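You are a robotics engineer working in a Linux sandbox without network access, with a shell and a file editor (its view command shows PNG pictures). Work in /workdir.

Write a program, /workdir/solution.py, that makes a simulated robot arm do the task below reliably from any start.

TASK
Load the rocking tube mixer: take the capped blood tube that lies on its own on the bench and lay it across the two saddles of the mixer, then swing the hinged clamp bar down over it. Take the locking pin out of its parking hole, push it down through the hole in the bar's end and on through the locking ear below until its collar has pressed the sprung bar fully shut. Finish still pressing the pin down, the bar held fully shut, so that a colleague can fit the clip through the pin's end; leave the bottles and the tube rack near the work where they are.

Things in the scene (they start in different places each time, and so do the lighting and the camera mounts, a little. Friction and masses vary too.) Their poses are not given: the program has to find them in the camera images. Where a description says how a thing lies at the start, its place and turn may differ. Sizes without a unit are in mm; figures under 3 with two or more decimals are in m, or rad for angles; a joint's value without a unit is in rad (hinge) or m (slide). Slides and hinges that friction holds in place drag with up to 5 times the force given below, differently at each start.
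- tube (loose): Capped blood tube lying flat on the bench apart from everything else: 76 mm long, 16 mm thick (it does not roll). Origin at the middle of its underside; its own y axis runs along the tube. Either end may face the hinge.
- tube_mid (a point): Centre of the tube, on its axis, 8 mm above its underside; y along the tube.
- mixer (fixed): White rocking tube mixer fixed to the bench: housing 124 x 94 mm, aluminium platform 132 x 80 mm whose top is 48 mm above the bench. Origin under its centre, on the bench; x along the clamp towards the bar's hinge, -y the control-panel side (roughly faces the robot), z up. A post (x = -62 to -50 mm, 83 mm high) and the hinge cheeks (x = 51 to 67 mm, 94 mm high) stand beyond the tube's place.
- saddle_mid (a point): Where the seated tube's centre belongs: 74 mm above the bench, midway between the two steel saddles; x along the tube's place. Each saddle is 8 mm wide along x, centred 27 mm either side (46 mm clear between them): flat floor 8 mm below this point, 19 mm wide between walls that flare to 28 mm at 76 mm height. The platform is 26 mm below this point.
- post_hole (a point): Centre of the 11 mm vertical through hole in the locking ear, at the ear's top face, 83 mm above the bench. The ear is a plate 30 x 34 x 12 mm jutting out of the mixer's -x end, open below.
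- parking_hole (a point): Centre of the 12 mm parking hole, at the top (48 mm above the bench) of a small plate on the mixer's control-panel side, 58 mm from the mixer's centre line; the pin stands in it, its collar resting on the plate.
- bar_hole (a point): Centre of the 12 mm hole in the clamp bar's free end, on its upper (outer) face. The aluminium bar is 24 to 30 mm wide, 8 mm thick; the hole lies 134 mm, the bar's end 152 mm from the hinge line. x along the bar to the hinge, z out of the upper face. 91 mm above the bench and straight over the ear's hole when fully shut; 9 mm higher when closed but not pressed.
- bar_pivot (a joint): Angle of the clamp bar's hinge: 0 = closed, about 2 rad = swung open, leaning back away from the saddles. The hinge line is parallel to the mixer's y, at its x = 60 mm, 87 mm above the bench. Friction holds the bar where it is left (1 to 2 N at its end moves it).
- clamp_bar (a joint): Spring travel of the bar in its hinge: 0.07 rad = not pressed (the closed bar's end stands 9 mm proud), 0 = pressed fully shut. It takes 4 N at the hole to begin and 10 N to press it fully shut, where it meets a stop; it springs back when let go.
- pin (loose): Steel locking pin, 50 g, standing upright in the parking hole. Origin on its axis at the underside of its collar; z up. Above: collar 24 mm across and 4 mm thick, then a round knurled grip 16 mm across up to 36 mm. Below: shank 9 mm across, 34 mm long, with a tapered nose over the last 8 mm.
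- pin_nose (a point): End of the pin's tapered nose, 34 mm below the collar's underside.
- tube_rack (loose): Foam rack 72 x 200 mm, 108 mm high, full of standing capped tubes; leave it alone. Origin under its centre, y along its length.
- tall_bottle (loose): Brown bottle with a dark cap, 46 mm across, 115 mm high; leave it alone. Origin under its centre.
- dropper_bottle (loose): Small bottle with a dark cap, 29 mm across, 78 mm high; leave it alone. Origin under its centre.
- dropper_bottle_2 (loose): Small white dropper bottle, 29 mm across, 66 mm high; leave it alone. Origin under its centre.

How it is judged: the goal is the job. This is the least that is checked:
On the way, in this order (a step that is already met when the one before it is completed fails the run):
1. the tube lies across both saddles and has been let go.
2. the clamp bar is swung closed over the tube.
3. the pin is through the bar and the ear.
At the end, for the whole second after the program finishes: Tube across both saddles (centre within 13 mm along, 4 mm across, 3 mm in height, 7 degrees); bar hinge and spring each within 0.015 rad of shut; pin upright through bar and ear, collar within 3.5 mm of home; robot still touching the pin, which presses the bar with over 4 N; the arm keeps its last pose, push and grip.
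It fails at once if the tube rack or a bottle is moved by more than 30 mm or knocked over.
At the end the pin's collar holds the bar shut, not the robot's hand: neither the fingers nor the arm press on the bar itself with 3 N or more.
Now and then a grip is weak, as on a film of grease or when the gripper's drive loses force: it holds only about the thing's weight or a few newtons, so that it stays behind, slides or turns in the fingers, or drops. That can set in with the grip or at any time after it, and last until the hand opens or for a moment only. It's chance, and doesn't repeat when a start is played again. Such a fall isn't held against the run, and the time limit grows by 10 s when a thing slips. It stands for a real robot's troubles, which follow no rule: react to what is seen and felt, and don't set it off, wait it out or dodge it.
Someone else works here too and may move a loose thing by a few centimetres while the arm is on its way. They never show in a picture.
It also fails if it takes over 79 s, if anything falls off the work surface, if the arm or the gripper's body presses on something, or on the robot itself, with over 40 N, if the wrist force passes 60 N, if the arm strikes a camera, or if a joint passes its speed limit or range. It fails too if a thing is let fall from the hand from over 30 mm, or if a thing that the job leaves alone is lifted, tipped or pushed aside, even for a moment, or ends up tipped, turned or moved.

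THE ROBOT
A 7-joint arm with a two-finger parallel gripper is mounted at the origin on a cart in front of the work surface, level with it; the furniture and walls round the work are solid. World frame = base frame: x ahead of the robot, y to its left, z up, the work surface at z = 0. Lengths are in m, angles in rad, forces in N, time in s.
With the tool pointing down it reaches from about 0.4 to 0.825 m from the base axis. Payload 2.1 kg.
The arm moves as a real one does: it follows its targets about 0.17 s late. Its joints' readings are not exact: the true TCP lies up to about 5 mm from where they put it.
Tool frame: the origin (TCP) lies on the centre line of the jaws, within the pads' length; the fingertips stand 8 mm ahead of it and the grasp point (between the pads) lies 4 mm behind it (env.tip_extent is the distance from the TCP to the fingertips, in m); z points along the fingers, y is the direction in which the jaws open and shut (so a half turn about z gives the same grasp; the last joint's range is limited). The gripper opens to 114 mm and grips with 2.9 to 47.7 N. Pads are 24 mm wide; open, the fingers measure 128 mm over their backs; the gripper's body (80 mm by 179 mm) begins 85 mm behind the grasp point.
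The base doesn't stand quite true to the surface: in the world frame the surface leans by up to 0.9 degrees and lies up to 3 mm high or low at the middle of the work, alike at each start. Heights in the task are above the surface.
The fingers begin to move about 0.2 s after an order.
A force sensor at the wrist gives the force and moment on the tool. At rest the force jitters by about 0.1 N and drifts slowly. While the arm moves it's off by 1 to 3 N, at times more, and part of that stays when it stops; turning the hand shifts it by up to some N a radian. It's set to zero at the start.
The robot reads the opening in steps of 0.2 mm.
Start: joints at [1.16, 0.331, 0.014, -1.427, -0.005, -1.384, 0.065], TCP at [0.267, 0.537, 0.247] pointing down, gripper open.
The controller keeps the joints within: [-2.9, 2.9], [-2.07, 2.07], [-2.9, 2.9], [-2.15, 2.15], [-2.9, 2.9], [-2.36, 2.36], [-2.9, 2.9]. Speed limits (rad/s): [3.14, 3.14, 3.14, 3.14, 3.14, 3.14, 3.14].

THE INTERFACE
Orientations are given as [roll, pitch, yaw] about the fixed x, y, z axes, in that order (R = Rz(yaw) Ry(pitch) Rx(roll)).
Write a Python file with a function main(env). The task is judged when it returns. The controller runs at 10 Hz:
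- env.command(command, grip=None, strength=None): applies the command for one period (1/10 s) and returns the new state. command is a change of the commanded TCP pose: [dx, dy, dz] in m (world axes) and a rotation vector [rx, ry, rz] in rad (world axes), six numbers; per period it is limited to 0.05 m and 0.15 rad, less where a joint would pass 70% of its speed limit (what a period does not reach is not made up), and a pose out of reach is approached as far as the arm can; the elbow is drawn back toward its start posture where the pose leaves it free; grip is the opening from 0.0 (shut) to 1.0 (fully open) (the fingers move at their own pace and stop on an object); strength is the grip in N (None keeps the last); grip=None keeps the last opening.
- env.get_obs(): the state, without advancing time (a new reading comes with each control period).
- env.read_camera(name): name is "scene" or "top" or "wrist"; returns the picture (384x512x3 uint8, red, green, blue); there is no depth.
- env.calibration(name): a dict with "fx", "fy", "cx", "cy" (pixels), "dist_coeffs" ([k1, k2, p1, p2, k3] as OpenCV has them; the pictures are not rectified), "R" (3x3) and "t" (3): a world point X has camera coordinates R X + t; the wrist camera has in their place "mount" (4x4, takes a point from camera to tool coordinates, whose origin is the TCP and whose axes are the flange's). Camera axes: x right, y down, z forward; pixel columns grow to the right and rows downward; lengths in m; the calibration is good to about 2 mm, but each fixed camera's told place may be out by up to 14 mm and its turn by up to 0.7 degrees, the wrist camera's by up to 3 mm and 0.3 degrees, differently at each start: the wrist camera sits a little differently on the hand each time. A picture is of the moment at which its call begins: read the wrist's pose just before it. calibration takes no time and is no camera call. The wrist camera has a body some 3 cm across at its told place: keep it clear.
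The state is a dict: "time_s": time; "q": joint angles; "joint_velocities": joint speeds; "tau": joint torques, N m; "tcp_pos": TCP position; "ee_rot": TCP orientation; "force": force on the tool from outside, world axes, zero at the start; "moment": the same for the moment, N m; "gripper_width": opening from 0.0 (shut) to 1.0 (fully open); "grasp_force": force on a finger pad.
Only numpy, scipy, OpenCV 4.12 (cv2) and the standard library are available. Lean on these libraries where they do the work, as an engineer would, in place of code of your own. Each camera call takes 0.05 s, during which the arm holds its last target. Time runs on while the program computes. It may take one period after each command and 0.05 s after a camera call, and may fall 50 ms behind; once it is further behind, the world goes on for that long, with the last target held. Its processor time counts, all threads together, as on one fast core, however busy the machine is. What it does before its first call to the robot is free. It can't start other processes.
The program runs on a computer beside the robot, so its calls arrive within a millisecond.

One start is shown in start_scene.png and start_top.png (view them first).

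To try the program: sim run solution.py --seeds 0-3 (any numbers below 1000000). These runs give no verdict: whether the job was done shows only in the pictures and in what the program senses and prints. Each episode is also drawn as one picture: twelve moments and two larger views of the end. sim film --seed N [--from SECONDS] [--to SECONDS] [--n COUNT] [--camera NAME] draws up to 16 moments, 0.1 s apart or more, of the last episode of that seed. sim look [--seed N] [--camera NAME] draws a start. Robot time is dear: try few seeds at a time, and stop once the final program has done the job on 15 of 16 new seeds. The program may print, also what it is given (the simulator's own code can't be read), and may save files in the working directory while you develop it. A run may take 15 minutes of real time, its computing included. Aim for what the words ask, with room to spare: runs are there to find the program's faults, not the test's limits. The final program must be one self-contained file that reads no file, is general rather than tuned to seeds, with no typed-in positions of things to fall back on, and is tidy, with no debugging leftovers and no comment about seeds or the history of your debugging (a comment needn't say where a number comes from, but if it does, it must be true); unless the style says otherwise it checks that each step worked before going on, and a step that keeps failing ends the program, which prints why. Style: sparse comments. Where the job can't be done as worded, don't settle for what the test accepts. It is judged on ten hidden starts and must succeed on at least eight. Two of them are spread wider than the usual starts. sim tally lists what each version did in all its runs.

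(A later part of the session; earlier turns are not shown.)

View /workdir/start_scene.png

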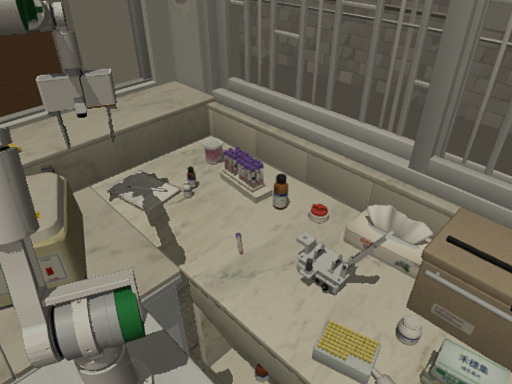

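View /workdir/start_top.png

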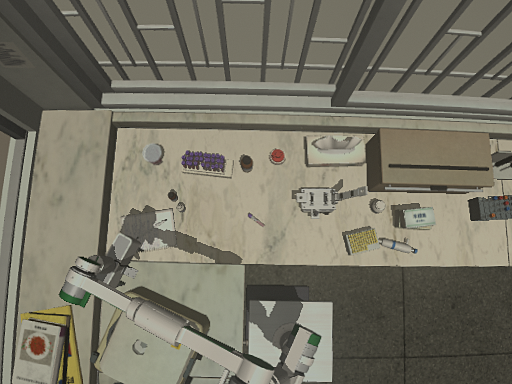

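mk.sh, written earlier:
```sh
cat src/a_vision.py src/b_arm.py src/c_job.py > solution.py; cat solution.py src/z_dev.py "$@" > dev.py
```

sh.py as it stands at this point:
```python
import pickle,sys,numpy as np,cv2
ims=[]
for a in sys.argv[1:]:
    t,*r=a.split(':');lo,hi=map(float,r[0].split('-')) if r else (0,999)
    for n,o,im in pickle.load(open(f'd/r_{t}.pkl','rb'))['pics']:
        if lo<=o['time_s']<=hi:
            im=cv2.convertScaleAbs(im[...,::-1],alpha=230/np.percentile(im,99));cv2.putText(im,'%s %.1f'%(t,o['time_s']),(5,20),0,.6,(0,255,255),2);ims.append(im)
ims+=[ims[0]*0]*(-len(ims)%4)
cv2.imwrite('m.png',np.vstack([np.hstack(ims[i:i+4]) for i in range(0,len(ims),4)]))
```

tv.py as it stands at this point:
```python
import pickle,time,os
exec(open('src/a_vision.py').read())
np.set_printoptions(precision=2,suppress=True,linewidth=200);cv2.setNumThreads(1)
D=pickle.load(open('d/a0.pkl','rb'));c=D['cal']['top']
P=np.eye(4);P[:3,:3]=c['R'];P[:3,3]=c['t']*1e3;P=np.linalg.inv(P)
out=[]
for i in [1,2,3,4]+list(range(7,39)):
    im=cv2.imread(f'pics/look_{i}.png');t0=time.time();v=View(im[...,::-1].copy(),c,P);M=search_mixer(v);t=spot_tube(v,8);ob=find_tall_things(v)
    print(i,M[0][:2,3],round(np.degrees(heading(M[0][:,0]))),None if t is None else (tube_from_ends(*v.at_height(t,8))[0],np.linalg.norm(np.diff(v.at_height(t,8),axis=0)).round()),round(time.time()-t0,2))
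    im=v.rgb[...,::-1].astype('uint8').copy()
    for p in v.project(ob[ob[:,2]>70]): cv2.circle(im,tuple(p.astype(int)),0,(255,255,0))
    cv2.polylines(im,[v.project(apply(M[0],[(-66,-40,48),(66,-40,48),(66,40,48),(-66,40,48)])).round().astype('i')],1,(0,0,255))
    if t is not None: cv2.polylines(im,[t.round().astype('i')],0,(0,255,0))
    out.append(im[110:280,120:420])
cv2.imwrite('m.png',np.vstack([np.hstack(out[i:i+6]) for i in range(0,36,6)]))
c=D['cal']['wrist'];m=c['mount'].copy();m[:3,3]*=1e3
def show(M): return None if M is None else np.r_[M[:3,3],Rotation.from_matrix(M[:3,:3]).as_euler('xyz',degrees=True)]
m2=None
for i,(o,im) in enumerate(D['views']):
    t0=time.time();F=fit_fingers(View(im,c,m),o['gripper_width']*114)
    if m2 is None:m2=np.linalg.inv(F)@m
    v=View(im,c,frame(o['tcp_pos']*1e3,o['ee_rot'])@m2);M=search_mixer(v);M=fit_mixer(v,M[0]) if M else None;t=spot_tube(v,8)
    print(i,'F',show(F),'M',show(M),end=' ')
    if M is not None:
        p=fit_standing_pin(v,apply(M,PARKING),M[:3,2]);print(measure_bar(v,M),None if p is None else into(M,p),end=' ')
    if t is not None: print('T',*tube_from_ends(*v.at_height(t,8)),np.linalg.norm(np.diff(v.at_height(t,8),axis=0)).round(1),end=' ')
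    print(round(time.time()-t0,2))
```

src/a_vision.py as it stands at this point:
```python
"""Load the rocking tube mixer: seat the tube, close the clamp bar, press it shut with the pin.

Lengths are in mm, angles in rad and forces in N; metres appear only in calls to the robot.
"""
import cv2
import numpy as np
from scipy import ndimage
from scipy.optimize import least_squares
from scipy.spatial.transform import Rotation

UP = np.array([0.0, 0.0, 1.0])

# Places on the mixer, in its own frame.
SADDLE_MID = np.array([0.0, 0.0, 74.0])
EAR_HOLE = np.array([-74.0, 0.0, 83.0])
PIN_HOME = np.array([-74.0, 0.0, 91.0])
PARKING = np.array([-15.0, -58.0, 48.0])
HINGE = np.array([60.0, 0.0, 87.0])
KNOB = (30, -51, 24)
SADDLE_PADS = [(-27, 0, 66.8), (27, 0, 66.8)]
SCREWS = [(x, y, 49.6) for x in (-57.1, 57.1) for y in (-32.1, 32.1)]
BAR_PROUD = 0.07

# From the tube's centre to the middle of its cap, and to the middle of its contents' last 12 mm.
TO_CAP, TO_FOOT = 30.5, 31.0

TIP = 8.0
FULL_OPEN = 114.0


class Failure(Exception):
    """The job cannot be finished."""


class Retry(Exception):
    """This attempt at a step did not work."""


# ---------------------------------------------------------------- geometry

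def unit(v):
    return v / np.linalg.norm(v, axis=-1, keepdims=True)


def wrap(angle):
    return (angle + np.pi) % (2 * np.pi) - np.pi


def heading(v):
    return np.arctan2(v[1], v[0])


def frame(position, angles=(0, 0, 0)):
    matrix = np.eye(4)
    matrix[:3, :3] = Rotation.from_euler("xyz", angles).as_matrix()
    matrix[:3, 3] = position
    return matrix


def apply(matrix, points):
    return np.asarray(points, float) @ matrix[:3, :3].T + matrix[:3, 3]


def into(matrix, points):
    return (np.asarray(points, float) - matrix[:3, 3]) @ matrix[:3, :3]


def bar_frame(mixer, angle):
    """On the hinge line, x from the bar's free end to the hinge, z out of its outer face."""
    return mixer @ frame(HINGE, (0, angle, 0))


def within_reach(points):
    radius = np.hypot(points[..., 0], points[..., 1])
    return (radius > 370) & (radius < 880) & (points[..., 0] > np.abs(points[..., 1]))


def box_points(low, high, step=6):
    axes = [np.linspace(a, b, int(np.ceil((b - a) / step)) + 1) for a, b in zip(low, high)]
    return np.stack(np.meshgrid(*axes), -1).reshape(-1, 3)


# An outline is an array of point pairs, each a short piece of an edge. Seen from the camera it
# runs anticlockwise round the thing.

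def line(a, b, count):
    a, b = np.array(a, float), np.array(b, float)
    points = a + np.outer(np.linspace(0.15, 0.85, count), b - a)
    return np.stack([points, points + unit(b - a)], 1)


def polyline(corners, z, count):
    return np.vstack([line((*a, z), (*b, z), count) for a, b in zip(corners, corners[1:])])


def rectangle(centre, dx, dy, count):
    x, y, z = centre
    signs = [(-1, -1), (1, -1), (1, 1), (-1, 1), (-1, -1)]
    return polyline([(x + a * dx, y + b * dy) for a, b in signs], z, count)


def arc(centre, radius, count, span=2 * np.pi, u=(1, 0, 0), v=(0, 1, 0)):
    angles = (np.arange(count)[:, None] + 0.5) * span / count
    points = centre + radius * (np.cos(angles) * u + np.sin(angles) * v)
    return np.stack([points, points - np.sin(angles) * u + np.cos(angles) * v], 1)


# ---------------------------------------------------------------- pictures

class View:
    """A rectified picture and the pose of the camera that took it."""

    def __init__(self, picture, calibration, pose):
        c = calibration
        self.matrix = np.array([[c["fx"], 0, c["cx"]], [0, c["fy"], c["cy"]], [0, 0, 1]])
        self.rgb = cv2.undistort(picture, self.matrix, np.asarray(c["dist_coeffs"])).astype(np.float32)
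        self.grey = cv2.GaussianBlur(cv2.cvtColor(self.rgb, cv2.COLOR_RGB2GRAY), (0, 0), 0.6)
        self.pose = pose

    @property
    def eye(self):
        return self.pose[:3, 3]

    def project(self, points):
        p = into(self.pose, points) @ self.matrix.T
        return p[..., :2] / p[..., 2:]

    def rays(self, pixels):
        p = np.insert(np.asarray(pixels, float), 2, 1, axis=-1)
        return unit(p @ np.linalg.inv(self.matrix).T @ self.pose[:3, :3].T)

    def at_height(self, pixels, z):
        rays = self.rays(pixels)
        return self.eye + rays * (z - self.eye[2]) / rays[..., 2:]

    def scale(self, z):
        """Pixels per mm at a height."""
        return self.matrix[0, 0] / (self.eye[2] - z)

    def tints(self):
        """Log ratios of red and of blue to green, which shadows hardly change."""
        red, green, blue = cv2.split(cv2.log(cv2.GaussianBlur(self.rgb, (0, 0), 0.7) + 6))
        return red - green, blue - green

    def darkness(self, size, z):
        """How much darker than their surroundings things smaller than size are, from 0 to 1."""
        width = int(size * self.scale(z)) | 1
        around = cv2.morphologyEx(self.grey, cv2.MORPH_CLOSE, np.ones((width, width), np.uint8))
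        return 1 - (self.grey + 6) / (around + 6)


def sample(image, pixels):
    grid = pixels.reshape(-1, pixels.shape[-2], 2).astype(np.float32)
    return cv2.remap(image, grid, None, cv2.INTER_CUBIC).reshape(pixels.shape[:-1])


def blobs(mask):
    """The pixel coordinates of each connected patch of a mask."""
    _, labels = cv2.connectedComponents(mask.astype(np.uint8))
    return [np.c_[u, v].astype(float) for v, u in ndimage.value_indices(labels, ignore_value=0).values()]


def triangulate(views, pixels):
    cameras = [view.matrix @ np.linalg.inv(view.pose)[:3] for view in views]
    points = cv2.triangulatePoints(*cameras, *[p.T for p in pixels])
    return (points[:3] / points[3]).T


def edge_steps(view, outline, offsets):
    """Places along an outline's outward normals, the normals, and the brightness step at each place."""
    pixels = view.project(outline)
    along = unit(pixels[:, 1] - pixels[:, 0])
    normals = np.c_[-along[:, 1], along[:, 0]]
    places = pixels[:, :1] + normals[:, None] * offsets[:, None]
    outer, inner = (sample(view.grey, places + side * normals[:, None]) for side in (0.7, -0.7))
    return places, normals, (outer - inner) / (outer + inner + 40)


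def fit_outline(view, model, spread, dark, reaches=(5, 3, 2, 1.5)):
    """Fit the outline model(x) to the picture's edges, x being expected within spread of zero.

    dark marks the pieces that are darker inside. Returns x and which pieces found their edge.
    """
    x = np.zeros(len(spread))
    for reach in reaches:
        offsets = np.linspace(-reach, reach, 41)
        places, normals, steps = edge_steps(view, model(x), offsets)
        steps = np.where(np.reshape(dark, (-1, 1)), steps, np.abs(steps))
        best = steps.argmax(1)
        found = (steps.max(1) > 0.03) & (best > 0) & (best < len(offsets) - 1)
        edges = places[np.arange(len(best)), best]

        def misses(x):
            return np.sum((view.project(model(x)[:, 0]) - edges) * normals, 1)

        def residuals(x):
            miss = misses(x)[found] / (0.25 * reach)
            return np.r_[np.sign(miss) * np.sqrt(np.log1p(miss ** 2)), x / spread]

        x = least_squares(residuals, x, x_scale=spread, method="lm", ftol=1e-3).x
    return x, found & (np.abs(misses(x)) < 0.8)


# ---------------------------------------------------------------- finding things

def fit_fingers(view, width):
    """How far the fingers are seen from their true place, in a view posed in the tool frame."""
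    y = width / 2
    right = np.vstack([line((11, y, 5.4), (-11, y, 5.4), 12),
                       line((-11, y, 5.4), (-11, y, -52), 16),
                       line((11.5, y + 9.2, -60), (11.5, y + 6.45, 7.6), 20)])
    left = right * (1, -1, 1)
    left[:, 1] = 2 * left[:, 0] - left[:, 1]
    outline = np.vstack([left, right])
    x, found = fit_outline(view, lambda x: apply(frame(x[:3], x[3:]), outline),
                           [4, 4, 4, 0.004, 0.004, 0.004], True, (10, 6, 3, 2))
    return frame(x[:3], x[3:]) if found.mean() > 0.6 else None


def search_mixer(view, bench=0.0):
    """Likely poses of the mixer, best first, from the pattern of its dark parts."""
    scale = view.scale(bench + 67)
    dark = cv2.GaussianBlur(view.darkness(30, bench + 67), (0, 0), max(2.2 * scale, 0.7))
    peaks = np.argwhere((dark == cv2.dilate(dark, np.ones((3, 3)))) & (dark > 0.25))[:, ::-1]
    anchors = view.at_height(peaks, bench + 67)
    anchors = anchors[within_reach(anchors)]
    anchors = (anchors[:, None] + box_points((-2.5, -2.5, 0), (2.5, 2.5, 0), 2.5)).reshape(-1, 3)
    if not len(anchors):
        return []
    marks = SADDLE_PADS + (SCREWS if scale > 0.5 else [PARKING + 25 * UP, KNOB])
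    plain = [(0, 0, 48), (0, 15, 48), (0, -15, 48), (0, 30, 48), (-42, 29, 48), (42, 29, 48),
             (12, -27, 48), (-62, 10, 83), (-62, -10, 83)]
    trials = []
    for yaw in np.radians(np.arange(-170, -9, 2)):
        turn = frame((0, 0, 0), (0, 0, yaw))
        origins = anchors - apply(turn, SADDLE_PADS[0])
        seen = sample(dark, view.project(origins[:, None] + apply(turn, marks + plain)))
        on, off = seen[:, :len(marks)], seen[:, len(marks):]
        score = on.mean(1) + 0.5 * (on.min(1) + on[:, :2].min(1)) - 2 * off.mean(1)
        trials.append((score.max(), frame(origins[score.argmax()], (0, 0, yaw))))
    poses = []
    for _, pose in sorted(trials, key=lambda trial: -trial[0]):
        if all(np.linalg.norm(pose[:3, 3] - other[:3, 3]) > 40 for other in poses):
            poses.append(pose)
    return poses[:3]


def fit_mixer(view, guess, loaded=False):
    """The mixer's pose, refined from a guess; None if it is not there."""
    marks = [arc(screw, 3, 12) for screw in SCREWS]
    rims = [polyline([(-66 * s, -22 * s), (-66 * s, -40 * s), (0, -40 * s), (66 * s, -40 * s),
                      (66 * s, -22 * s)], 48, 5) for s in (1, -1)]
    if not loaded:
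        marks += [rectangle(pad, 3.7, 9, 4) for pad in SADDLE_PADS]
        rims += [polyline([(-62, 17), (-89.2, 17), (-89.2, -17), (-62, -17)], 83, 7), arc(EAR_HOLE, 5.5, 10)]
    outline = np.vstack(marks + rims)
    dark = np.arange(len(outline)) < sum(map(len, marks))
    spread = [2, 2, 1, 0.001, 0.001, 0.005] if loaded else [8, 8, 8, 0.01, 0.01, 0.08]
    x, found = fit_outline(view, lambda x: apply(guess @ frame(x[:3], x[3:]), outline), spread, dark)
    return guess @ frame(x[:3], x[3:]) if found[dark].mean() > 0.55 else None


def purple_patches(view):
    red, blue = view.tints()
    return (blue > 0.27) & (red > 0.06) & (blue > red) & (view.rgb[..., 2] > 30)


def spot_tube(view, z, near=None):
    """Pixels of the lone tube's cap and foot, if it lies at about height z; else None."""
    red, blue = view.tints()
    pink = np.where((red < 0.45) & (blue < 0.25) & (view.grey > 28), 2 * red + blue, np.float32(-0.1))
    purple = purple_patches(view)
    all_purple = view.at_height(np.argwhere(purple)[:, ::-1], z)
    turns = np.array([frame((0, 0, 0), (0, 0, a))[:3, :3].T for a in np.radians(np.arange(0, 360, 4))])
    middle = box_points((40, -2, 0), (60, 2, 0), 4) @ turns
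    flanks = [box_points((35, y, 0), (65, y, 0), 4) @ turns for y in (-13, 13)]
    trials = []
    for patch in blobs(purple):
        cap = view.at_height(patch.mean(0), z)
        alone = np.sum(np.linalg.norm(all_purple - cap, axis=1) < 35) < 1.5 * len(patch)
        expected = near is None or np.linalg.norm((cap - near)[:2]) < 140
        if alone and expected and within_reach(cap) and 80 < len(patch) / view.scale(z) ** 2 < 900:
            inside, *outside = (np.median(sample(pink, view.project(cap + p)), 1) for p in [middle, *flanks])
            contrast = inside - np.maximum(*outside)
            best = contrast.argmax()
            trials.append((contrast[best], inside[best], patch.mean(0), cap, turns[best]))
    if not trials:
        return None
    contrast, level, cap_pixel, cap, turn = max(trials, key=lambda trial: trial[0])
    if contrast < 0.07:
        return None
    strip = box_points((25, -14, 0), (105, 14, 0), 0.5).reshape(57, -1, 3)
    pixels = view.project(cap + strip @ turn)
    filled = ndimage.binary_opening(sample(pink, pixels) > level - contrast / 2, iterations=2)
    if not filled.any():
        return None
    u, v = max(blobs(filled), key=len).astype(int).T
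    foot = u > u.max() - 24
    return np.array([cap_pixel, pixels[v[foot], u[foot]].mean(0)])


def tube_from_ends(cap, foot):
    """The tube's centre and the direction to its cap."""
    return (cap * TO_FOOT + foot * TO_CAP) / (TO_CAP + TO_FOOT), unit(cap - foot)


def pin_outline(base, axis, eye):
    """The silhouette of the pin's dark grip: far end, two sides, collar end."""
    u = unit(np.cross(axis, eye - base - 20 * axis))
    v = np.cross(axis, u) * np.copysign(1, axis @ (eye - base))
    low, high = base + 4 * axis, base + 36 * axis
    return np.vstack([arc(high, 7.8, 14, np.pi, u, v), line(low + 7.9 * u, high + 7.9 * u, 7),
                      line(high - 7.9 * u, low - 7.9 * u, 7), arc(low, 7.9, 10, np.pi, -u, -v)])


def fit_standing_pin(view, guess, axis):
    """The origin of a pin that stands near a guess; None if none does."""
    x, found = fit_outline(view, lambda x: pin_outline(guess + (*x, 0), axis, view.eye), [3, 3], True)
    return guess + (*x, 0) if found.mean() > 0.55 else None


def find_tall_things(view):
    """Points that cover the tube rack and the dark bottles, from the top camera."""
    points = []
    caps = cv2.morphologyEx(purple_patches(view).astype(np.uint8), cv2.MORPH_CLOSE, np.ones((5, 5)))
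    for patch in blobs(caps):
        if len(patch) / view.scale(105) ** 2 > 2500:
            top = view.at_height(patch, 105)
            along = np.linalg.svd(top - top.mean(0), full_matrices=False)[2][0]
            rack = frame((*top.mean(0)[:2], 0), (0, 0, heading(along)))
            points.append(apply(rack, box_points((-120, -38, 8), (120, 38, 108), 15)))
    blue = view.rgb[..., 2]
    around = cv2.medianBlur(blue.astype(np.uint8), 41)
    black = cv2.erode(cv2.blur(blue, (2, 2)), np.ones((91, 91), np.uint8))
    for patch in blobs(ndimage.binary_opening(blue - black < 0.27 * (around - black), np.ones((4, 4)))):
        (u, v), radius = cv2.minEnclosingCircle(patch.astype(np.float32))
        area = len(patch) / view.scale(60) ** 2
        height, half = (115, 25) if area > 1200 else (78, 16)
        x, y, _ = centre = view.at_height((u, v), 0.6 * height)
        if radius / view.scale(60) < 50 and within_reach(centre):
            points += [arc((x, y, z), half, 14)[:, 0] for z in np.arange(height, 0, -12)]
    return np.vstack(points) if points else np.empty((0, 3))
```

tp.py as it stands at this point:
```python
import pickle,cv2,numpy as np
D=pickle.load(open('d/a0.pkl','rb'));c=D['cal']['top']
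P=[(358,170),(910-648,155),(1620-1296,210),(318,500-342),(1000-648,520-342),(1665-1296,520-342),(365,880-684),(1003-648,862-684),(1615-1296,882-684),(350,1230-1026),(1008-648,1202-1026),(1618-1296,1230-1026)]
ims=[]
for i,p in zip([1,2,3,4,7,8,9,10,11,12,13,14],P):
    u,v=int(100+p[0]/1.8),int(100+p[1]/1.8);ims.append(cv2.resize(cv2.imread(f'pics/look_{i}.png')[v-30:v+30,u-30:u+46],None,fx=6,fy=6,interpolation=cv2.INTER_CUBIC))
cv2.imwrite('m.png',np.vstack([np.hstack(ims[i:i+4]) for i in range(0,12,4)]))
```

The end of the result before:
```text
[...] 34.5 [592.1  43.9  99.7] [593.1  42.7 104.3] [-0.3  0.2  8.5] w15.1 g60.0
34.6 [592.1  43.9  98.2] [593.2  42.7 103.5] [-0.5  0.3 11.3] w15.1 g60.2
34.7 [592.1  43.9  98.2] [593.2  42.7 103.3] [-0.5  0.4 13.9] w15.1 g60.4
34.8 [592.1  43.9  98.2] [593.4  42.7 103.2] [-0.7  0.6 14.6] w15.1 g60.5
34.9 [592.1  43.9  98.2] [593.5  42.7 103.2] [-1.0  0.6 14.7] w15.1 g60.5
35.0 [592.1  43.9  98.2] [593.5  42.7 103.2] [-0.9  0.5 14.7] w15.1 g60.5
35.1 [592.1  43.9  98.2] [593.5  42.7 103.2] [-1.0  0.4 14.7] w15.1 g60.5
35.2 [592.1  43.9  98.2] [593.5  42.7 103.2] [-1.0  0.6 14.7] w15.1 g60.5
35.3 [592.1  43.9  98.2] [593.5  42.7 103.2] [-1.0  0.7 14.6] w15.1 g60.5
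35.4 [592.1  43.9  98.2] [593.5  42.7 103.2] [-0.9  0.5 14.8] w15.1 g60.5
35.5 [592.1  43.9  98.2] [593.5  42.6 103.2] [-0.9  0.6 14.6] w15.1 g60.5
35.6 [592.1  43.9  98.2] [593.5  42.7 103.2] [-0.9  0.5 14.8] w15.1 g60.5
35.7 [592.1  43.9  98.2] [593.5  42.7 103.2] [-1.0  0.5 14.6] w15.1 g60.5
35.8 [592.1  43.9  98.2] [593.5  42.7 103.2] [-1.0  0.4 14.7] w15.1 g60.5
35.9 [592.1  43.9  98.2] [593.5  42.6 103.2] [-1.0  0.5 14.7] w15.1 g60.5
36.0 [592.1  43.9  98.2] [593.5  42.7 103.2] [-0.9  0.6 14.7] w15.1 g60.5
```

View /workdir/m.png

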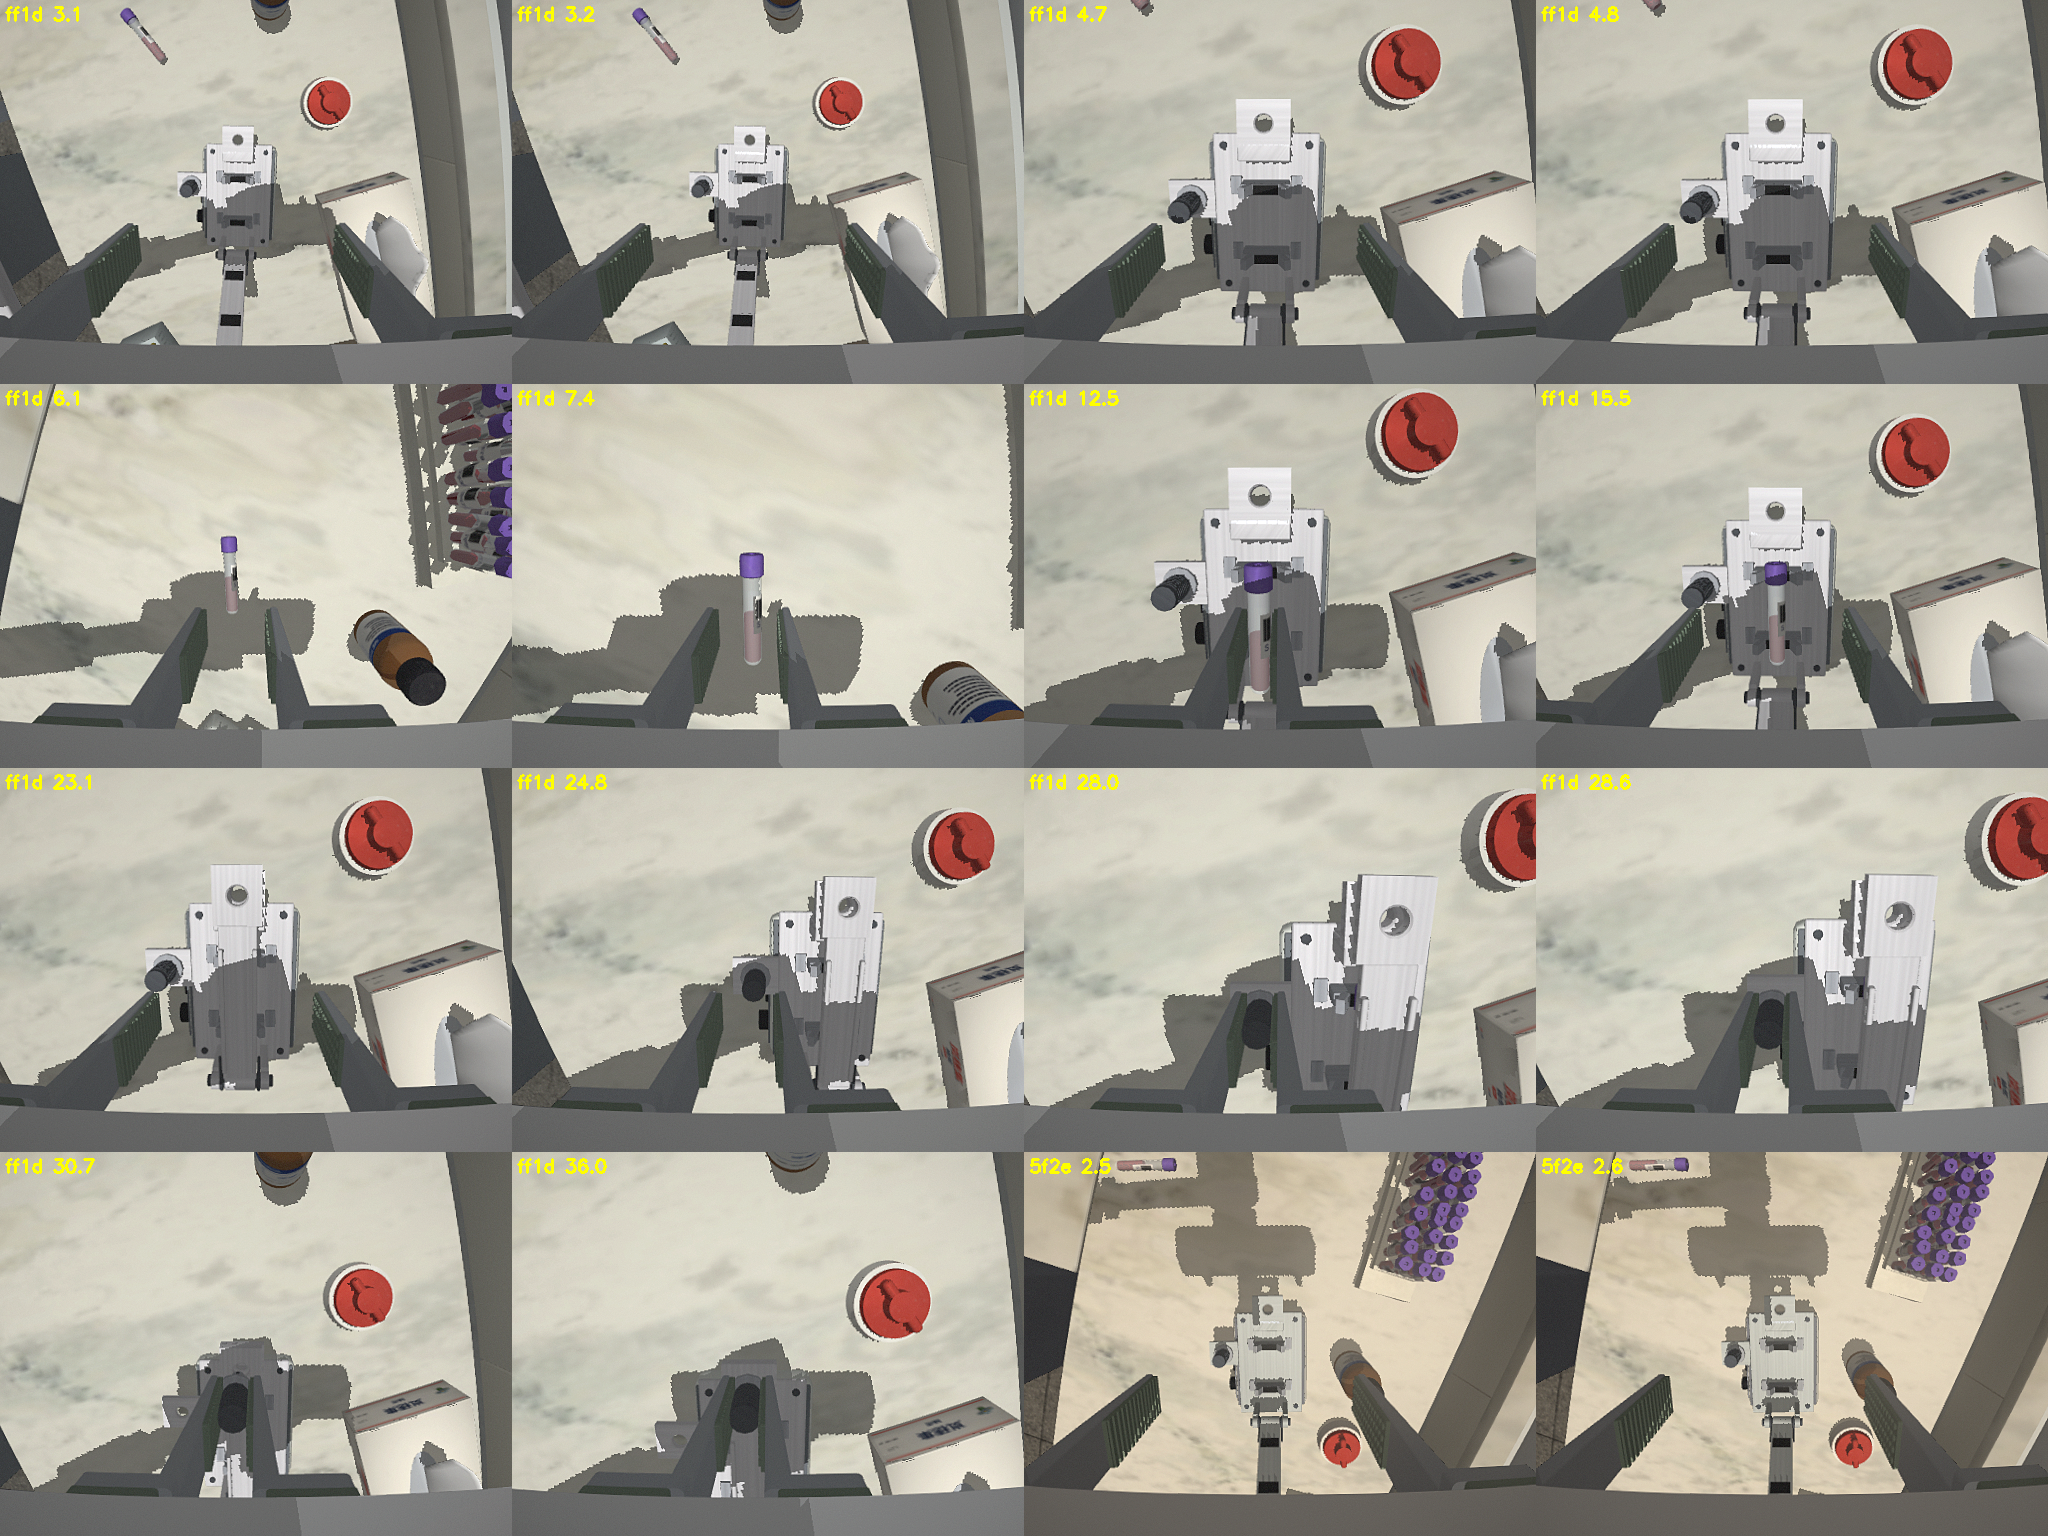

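```bash
cd /workdir; cat > off.py <<'E'
import pickle,time,sys
exec(open('solution.py').read())
np.set_printoptions(precision=2,suppress=True,linewidth=200)
def show(M): return None if M is None else np.r_[M[:3,3],Rotation.from_matrix(M[:3,:3]).as_euler('xyz',degrees=True)]
def fixed(im,c):
    P=np.eye(4);P[:3,:3]=c['R'];P[:3,3]=c['t']*1e3;return View(im,c,np.linalg.inv(P))
def load(t):
    D=pickle.load(open(f'd/r_{t}.pkl','rb'));c=D['cal']['wrist'];m=c['mount'].copy();m[:3,3]*=1e3;V=[];F=None
    for n,o,im in D['pics']:
        if n!='wrist': v=fixed(im,D['cal'][n])
        else:
            if F is None:
                F=fit_fingers(View(im,c,m),o['gripper_width']*114)
                if F is not None: m=np.linalg.inv(F)@m
            h=frame(o['tcp_pos']*1e3,o['ee_rot']);v=View(im,c,h@m);v.hand=h
            if hasattr(v,'mask_hand'): v.mask_hand(h,o['gripper_width']*114)
        v.t=o['time_s'];v.n=n;V.append(v)
    return V
E
cat > t.py <<'E'
exec(open('off.py').read())
for t in ['5f2e','ff1d']:
    V=load(t);print(show(search_mixer(V[0])[0]))
    for M in search_mixer(V[2]):
        F=fit_mixer(V[2],M);print(show(M),show(F))
        if F is not None:
            v=V[2];d=v.darkness(30,130);A=np.arange(1.6,2.5,.03)
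            for r in (33,87): print(r,np.array([sample(d,v.project(apply(bar_frame(F,a),box_points((-r-4,-8,-4.5),(-r+4,8,-4.5),2)))).mean() for a in A]))
D=pickle.load(open('d/a0.pkl','rb'))
s=fixed(D['scene'],D['cal']['scene']);t=fixed(D['top'],D['cal']['top'])
cv2.imwrite('m.png',cv2.resize(np.hstack([s.rgb,t.rgb])[...,::-1].astype('uint8'),None,fx=2,fy=2))
E
python3 t.py
```

View /workdir/m.png

```text
[563.88 171.84   0.2    0.     0.   -72.  ]
[571.88 153.75   0.2    0.     0.   -60.  ] None
[561.87 112.56   0.2    0.     0.   -10.  ] None
[ 643.39   95.66    0.2     0.      0.   -170.  ] None
[ 583.31  -26.22    0.2     0.      0.   -104.  ]
[ 572.13  -27.66    0.2     0.      0.   -106.  ] [ 572.89  -29.1    -2.25    0.36    0.03 -105.5 ]
33 [0.3  0.23 0.18 0.14 0.12 0.16 0.25 0.35 0.44 0.52 0.59 0.66 0.72 0.76 0.78 0.78 0.76 0.72 0.67 0.62 0.58 0.54 0.5  0.47 0.43 0.4  0.38 0.35 0.33 0.31]
87 [0.13 0.13 0.16 0.19 0.2  0.2  0.2  0.2  0.21 0.28 0.42 0.54 0.65 0.74 0.8  0.8  0.71 0.64 0.57 0.5  0.45 0.39 0.35 0.3  0.25 0.23 0.21 0.21 0.21 0.21]
[ 549.76  -70.62    0.2     0.      0.   -134.  ] None
[680.73 -77.02   0.2    0.     0.   -62.  ] None
```

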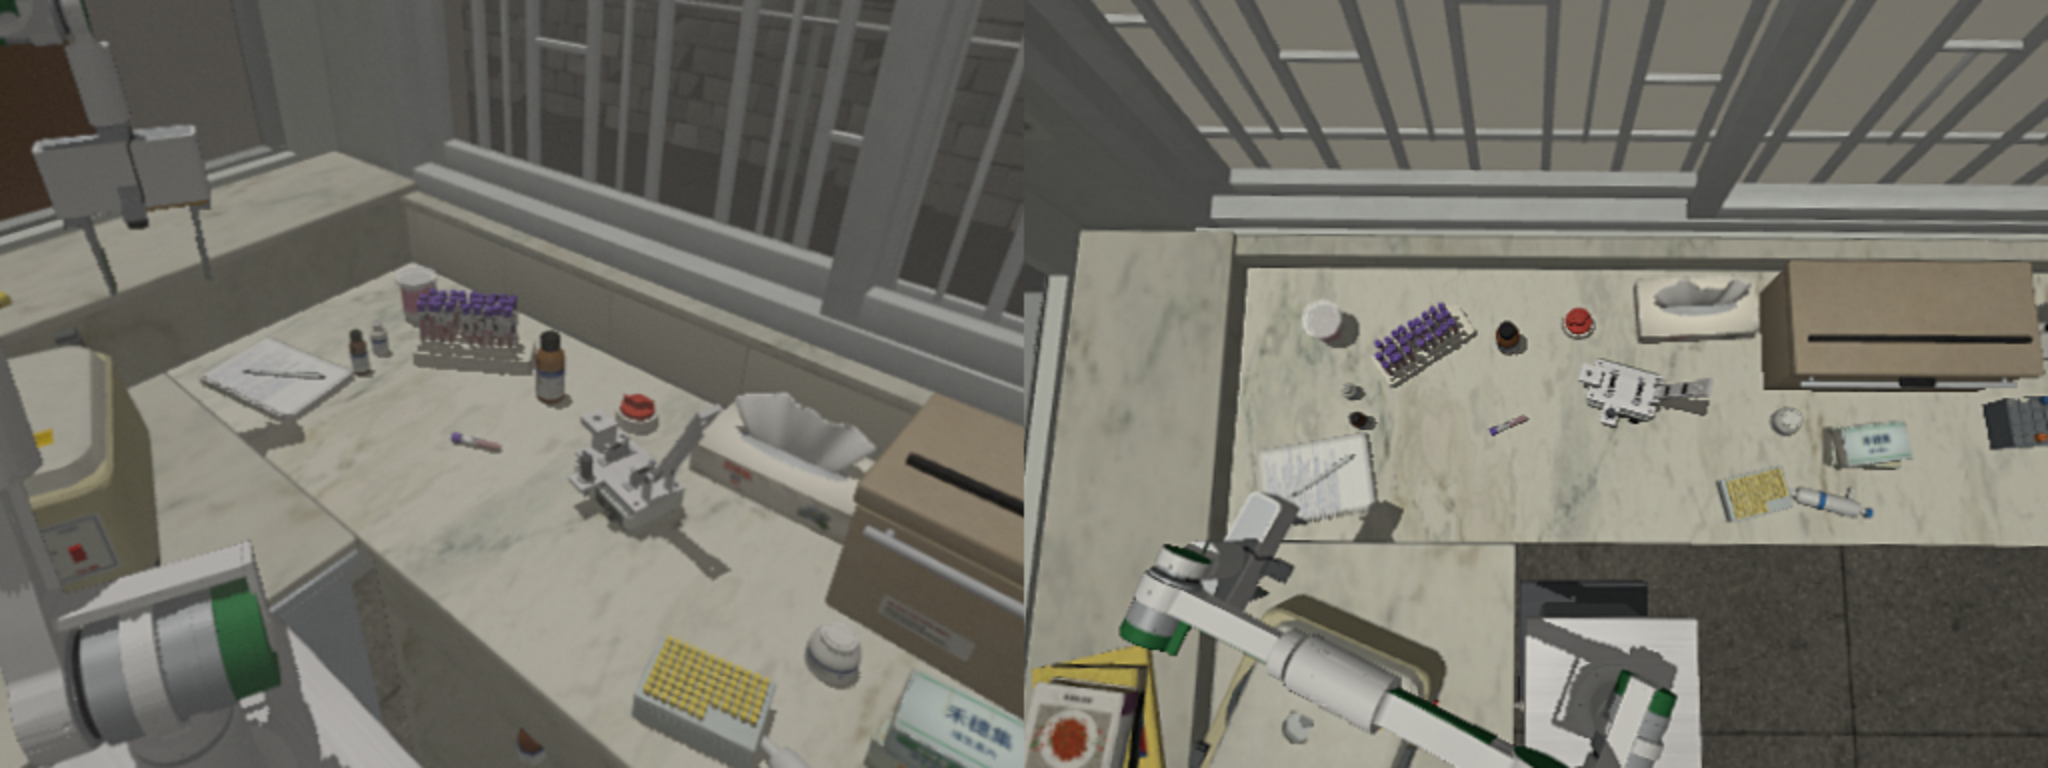

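```bash
cd /workdir; cat > t.py <<'E'
exec(open('off.py').read())
V=load('5f2e');v=V[2]
D=pickle.load(open('d/r_5f2e.pkl','rb'));c=D['cal']['wrist'];m=c['mount'].copy();m[:3,3]*=1e3;print(m,c)
print(show(fit_fingers(View(D['pics'][1][2],c,m),114)))
d=cv2.GaussianBlur(v.darkness(30,67),(0,0),2.2*v.scale(67))
M=search_mixer(v)[0]
print(v.at_height([(243,194),(243,239)],67))
im=cv2.resize(v.rgb[...,::-1].astype('uint8'),None,fx=5,fy=5);d=cv2.resize(cv2.merge([(d*255).astype('uint8')]*3),None,fx=5,fy=5)
for p in v.project(apply(M,SADDLE_PADS+SCREWS)): cv2.circle(im,tuple((p*5+2).astype(int)),3,(0,0,255),-1)
cv2.imwrite('m.png',np.hstack([im[600:1500,800:1600],d[600:1500,800:1600]]))
E
python3 t.py
```

View /workdir/m.png

```text
[[   0.     -0.97   -0.24   72.47]
 [   1.      0.     -0.     12.28]
 [   0.     -0.24    0.97 -171.42]
 [   0.      0.      0.      1.  ]] {'fx': 325.51038367525564, 'fy': 325.51038367525564, 'cx': 255.5398971207784, 'cy': 193.84170642568142, 'dist_coeffs': array([-0.09,  0.  ,  0.  ,  0.  ,  0.  ]), 'mount': array([[ 0.  , -0.97, -0.24,  0.07],
       [ 1.  ,  0.  , -0.  ,  0.01],
       [ 0.  , -0.24,  0.97, -0.17],
       [ 0.  ,  0.  ,  0.  ,  1.  ]])}
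[-0.43 -1.72 -0.65 -0.06 -0.01 -0.01]
[[562.02 175.    67.  ]
 [579.19 120.49  67.  ]]
```

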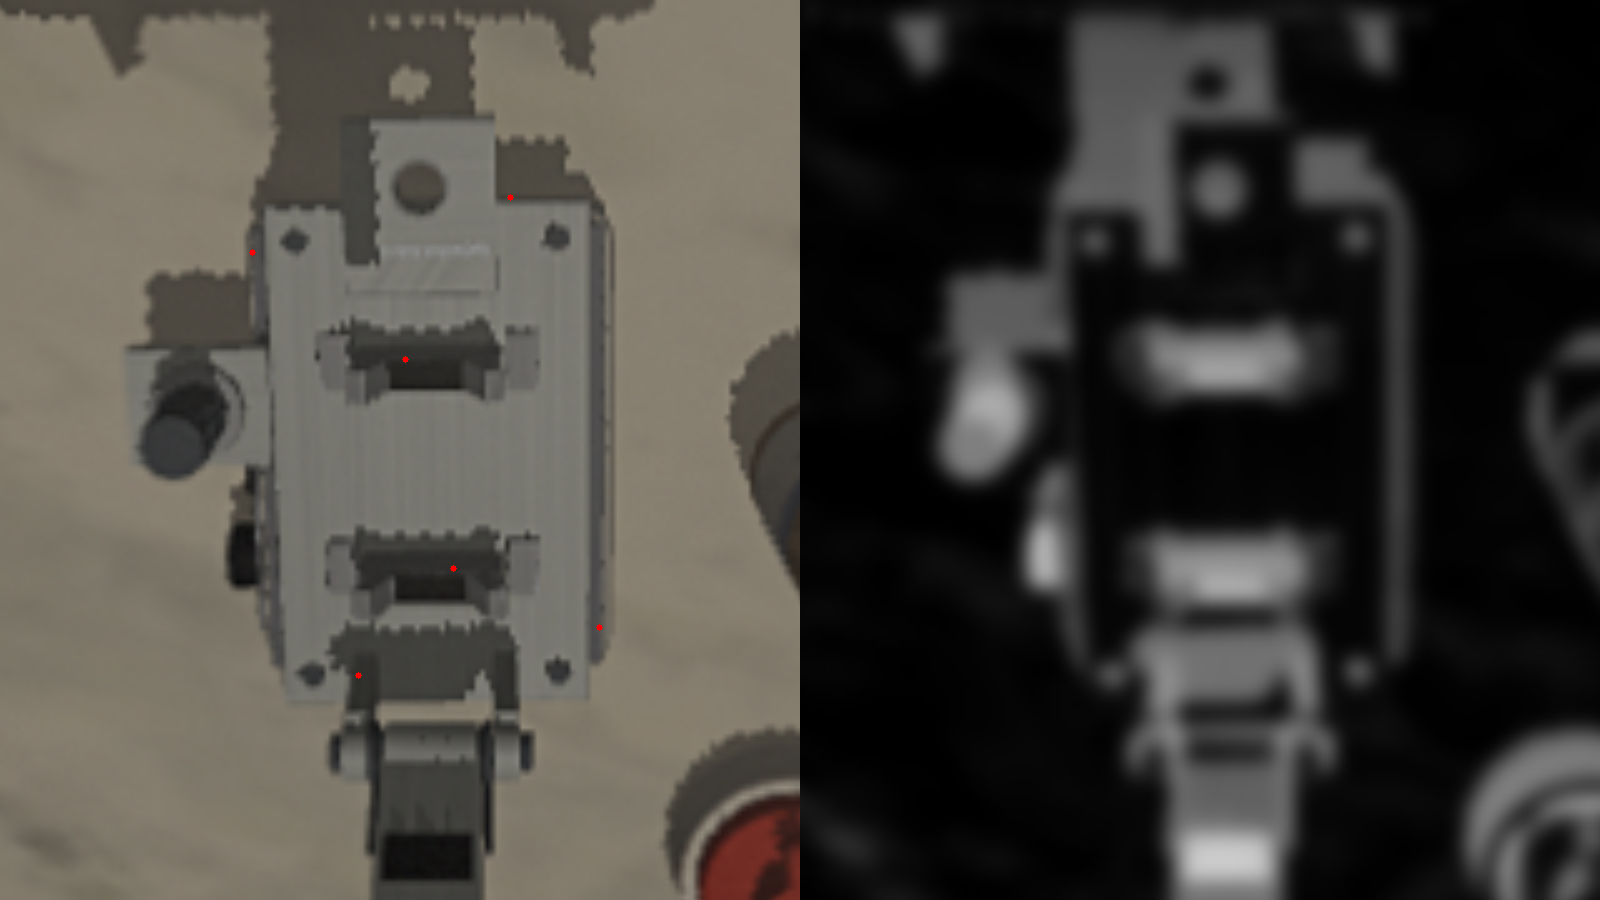

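```bash
cd /workdir; python3 - <<'E'
s=open('src/a_vision.py').read()
def rep(a,b):
    global s
    assert s.count(a)==1,a
    s=s.replace(a,b)
rep('''        self.pose = pose

''','''        self.pose = pose
        self.free = np.ones(self.grey.shape, bool)

    def mask_hand(self, hand, width):
        """Note which pixels the fingers and the hand's body hide."""
        y = width / 2
        hidden = np.zeros(self.grey.shape, np.uint8)
        for low, high in [((-12, y, -85), (12.5, y + 11, 8)), ((-12, y, -105), (18, y + 50, -84)),
                          ((10, 0, -135), (42, 90, -125))]:
            for side in (1, -1):
                corners = self.project(apply(hand, box_points(low, high, 200) * (1, side, 1)))
                cv2.fillConvexPoly(hidden, cv2.convexHull(corners.round().astype(np.int32)), 1)
        self.free = hidden == 0

''')
rep('''        return 1 - (self.grey + 6) / (around + 6)
''','''        return 1 - (self.grey + 6) / (around + 6)

    def dots(self, radius, z):
        """How much darker each place is than all of a ring round it."""
        r = int(round(radius * self.scale(z)))
        ring = cv2.circle(np.zeros((2 * r + 1, 2 * r + 1), np.uint8), (r, r), r, 1)
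        return np.maximum(1 - (self.grey + 6) / (cv2.erode(self.grey, ring) + 6), 0)
''')
rep('''    marks = SADDLE_PADS + (SCREWS if scale > 0.5 else [PARKING + 25 * UP, KNOB])
''','''    marks = SADDLE_PADS + [PARKING + 25 * UP, KNOB]
    dots = cv2.dilate(view.dots(5.5, bench + 49), np.ones((3, 3))) if scale > 0.5 else None
''')
rep('''        trials.append((score.max(),''','''        if dots is not None:
            score += 3 * sample(dots, view.project(origins[:, None] + apply(turn, SCREWS))).mean(1)
        trials.append((score.max(),''')
rep('& (dark > 0.25))','& (dark > 0.25) & view.free)')
s=s.replace('def search_mixer(view, bench=0.0)','def search_mixer(view)').replace('bench + ','')
rep('''def purple_patches''','''def measure_open_bar(view, mixer):
    """The open bar's angle, from the two dark pads on its inner face."""
    dark = view.darkness(30, 130)
    pads = np.vstack([box_points((x - 4, -8, -4.5), (x + 4, 8, -4.5), 2) for x in (-33, -87)])
    return max(np.arange(1.5, 2.5, 0.01),
               key=lambda angle: sample(dark, view.project(apply(bar_frame(mixer, angle), pads))).mean())


def purple_patches''')
rep("(view.rgb[..., 2] > 30)","(view.rgb[..., 2] > 25) & view.free")
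rep("(blue > 0.27) & (red > 0.06)","(blue > 0.22) & (red > 0.06)")
rep("(view.grey > 28), 2 * red + blue, np.float32(-0.1))","(view.grey > 25) & view.free,\n                    2 * red + blue, np.float32(-0.05))")
rep('''def fit_standing_pin''','''def fit_held_pin(view, origin, axis):
    """How far the pin has slid down and turned in the fingers, in a view posed in the tool frame."""
    def ends(x):
        turned = apply(frame((0, 0, 0), (0, x[1], 0)), axis)
        outline = pin_outline(origin + 20 * axis - (20 + x[0]) * turned, turned, view.eye)
        return np.vstack([outline[3:11], outline[-8:-2]])

    slides = np.arange(-2.0, 26)
    steps = [edge_steps(view, ends((s, 0)), np.arange(-2.0, 3))[2].max(1).clip(0, 0.2).mean() for s in slides]
    start = np.array([slides[np.argmax(steps - 0.0005 * np.abs(slides))], 0])
    x, found = fit_outline(view, lambda x: ends(start + x), [8, 0.3], True, (6, 3, 2))
    return start + x if found.mean() > 0.65 else None


def fit_standing_pin''')
open('src/a_vision.py','w').write(s)
E
sh mk.sh; cat > t.py <<'E'
exec(open('off.py').read())
for t in ['5f2e','ff1d']:
    V=load(t)
    for M in search_mixer(V[2])[:1]:
        F=fit_mixer(V[2],M);print(show(M),show(F),measure_open_bar(V[2],F))
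v=V[7];print(into(v.hand,v.at_height(spot_tube(v,93),93)))
for v in V[-4:]:
    p=v.pose;v.pose=np.linalg.inv(v.hand)@v.pose;print(fit_held_pin(v,12*UP,-UP)*[1,57.3]);v.pose=p
cv2.imwrite('m.png',np.hstack([(v.rgb[...,::-1]*1.5+(~v.free)[...,None]*[0,0,50]).clip(0,255).astype('uint8') for v in (V[4],V[6],V[7],V[-1])]))
c=pickle.load(open('d/a0.pkl','rb'))['cal']['top']
for i in [1,2,3,4]+list(range(7,39)):
    v=fixed(cv2.imread(f'pics/look_{i}.png')[...,::-1].copy(),c);t=spot_tube(v,8);ob=find_tall_things(v);b=ob[ob[:,2]==115].reshape(-1,14,3).mean(1)[:,:2].round()
    print(i,None if t is None else tube_from_ends(*v.at_height(t,8))[0],b.tolist())
E
python3 t.py
```

View /workdir/m.png

```text
[571.73 148.95   0.2    0.     0.   -72.  ] [573.55 148.52  -1.62   0.28  -0.34 -71.14] 2.0100000000000007
[ 574.63  -27.66    0.2     0.      0.   -106.  ] [ 572.89  -29.16   -2.34    0.37   -0.   -105.48] 2.0300000000000002
[[ 30.47  -0.68   2.81]
 [-34.28  -0.87   2.79]]
[-2.24 -2.66]
[-2.08 -2.54]
[-1.91 -2.54]
[-2.12 -2.72]
1 [518.05 197.31   8.  ] [[680.0, 196.0]]
2 [382.08 365.28   8.  ] [[723.0, 202.0], [635.0, -288.0], [631.0, -550.0]]
3 [491.37 362.47   8.  ] [[668.0, 177.0], [620.0, -298.0]]
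4 [525.52 233.72   8.  ] [[724.0, 202.0]]
7 [525.62 346.43   8.  ] [[681.0, 224.0], [598.0, -549.0]]
8 [508.44 309.4    8.  ] [[668.0, 182.0]]
9 [623.73 279.39   8.  ] [[762.0, -284.0], [725.0, 193.0], [727.0, 78.0], [612.0, -294.0]]
10 [585.59 329.72   8.  ] [[666.0, 263.0], [501.0, -362.0]]
11 [408.57 232.69   8.  ] [[830.0, -174.0], [681.0, 205.0]]
12 [412.27 322.34   8.  ] [[692.0, 156.0]]
13 [445.86 187.81   8.  ] [[716.0, 219.0], [721.0, 103.0]]
14 [400.23 378.     8.  ] [[805.0, -171.0], [658.0, 166.0], [571.0, -565.0]]
15 [584.02 317.17   8.  ] [[694.0, 232.0]]
16 [460.98 315.14   8.  ] [[740.0, 69.0], [697.0, 191.0], [634.0, -576.0]]
17 [512.78 343.99   8.  ] [[676.0, 173.0]]
18 [532.82 393.01   8.  ] [[718.0, 69.0], [678.0, 182.0]]
19 [599.81 295.81   8.  ] [[684.0, 155.0]]
20 [469.38 262.18   8.  ] [[775.0, 175.0], [736.0, 75.0], [627.0, -571.0]]
21 [412.26 330.34   8.  ] [[741.0, 176.0]]
22 [426.75 314.88   8.  ] [[712.0, 85.0], [701.0, 190.0]]
23 [580.05 386.07   8.  ] [[659.0, 249.0]]
24 [414.38 333.72   8.  ] [[803.0, -188.0], [696.0, 198.0], [696.0, 87.0], [563.0, -529.0]]
25 [452.82 233.53   8.  ] [[807.0, -208.0], [713.0, 175.0], [575.0, -550.0]]
26 None [[688.0, 199.0]]
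27 [549.02 248.36   8.  ] [[686.0, 194.0], [609.0, -577.0]]
28 [567.92 390.58   8.  ] [[721.0, 88.0], [691.0, 244.0]]
29 [592.74 180.37   8.  ] [[712.0, 81.0], [685.0, 175.0]]
30 [534.72 398.29   8.  ] [[839.0, -49.0], [680.0, 194.0], [599.0, -523.0]]
31 [551.43 451.69   8.  ] [[706.0, 264.0]]
32 [478.78 380.42   8.  ] [[655.0, 194.0]]
33 [580.66 215.73   8.  ] [[720.0, 192.0], [724.0, 69.0]]
34 [383.06 305.96   8.  ] [[664.0, 231.0], [622.0, -285.0], [600.0, -532.0], [481.0, -369.0]]
35 [544.9 309.1   8. ] [[675.0, 228.0], [594.0, -535.0]]
36 [383.56 226.91   8.  ] [[808.0, -47.0], [747.0, -314.0], [686.0, 188.0], [584.0, -570.0]]
37 [501.07 346.14   8.  ] [[736.0, 83.0], [696.0, 188.0], [637.0, -299.0], [635.0, -558.0]]
38 [461.47 399.16   8.  ] [[715.0, 79.0], [686.0, 226.0], [602.0, -297.0]]
```

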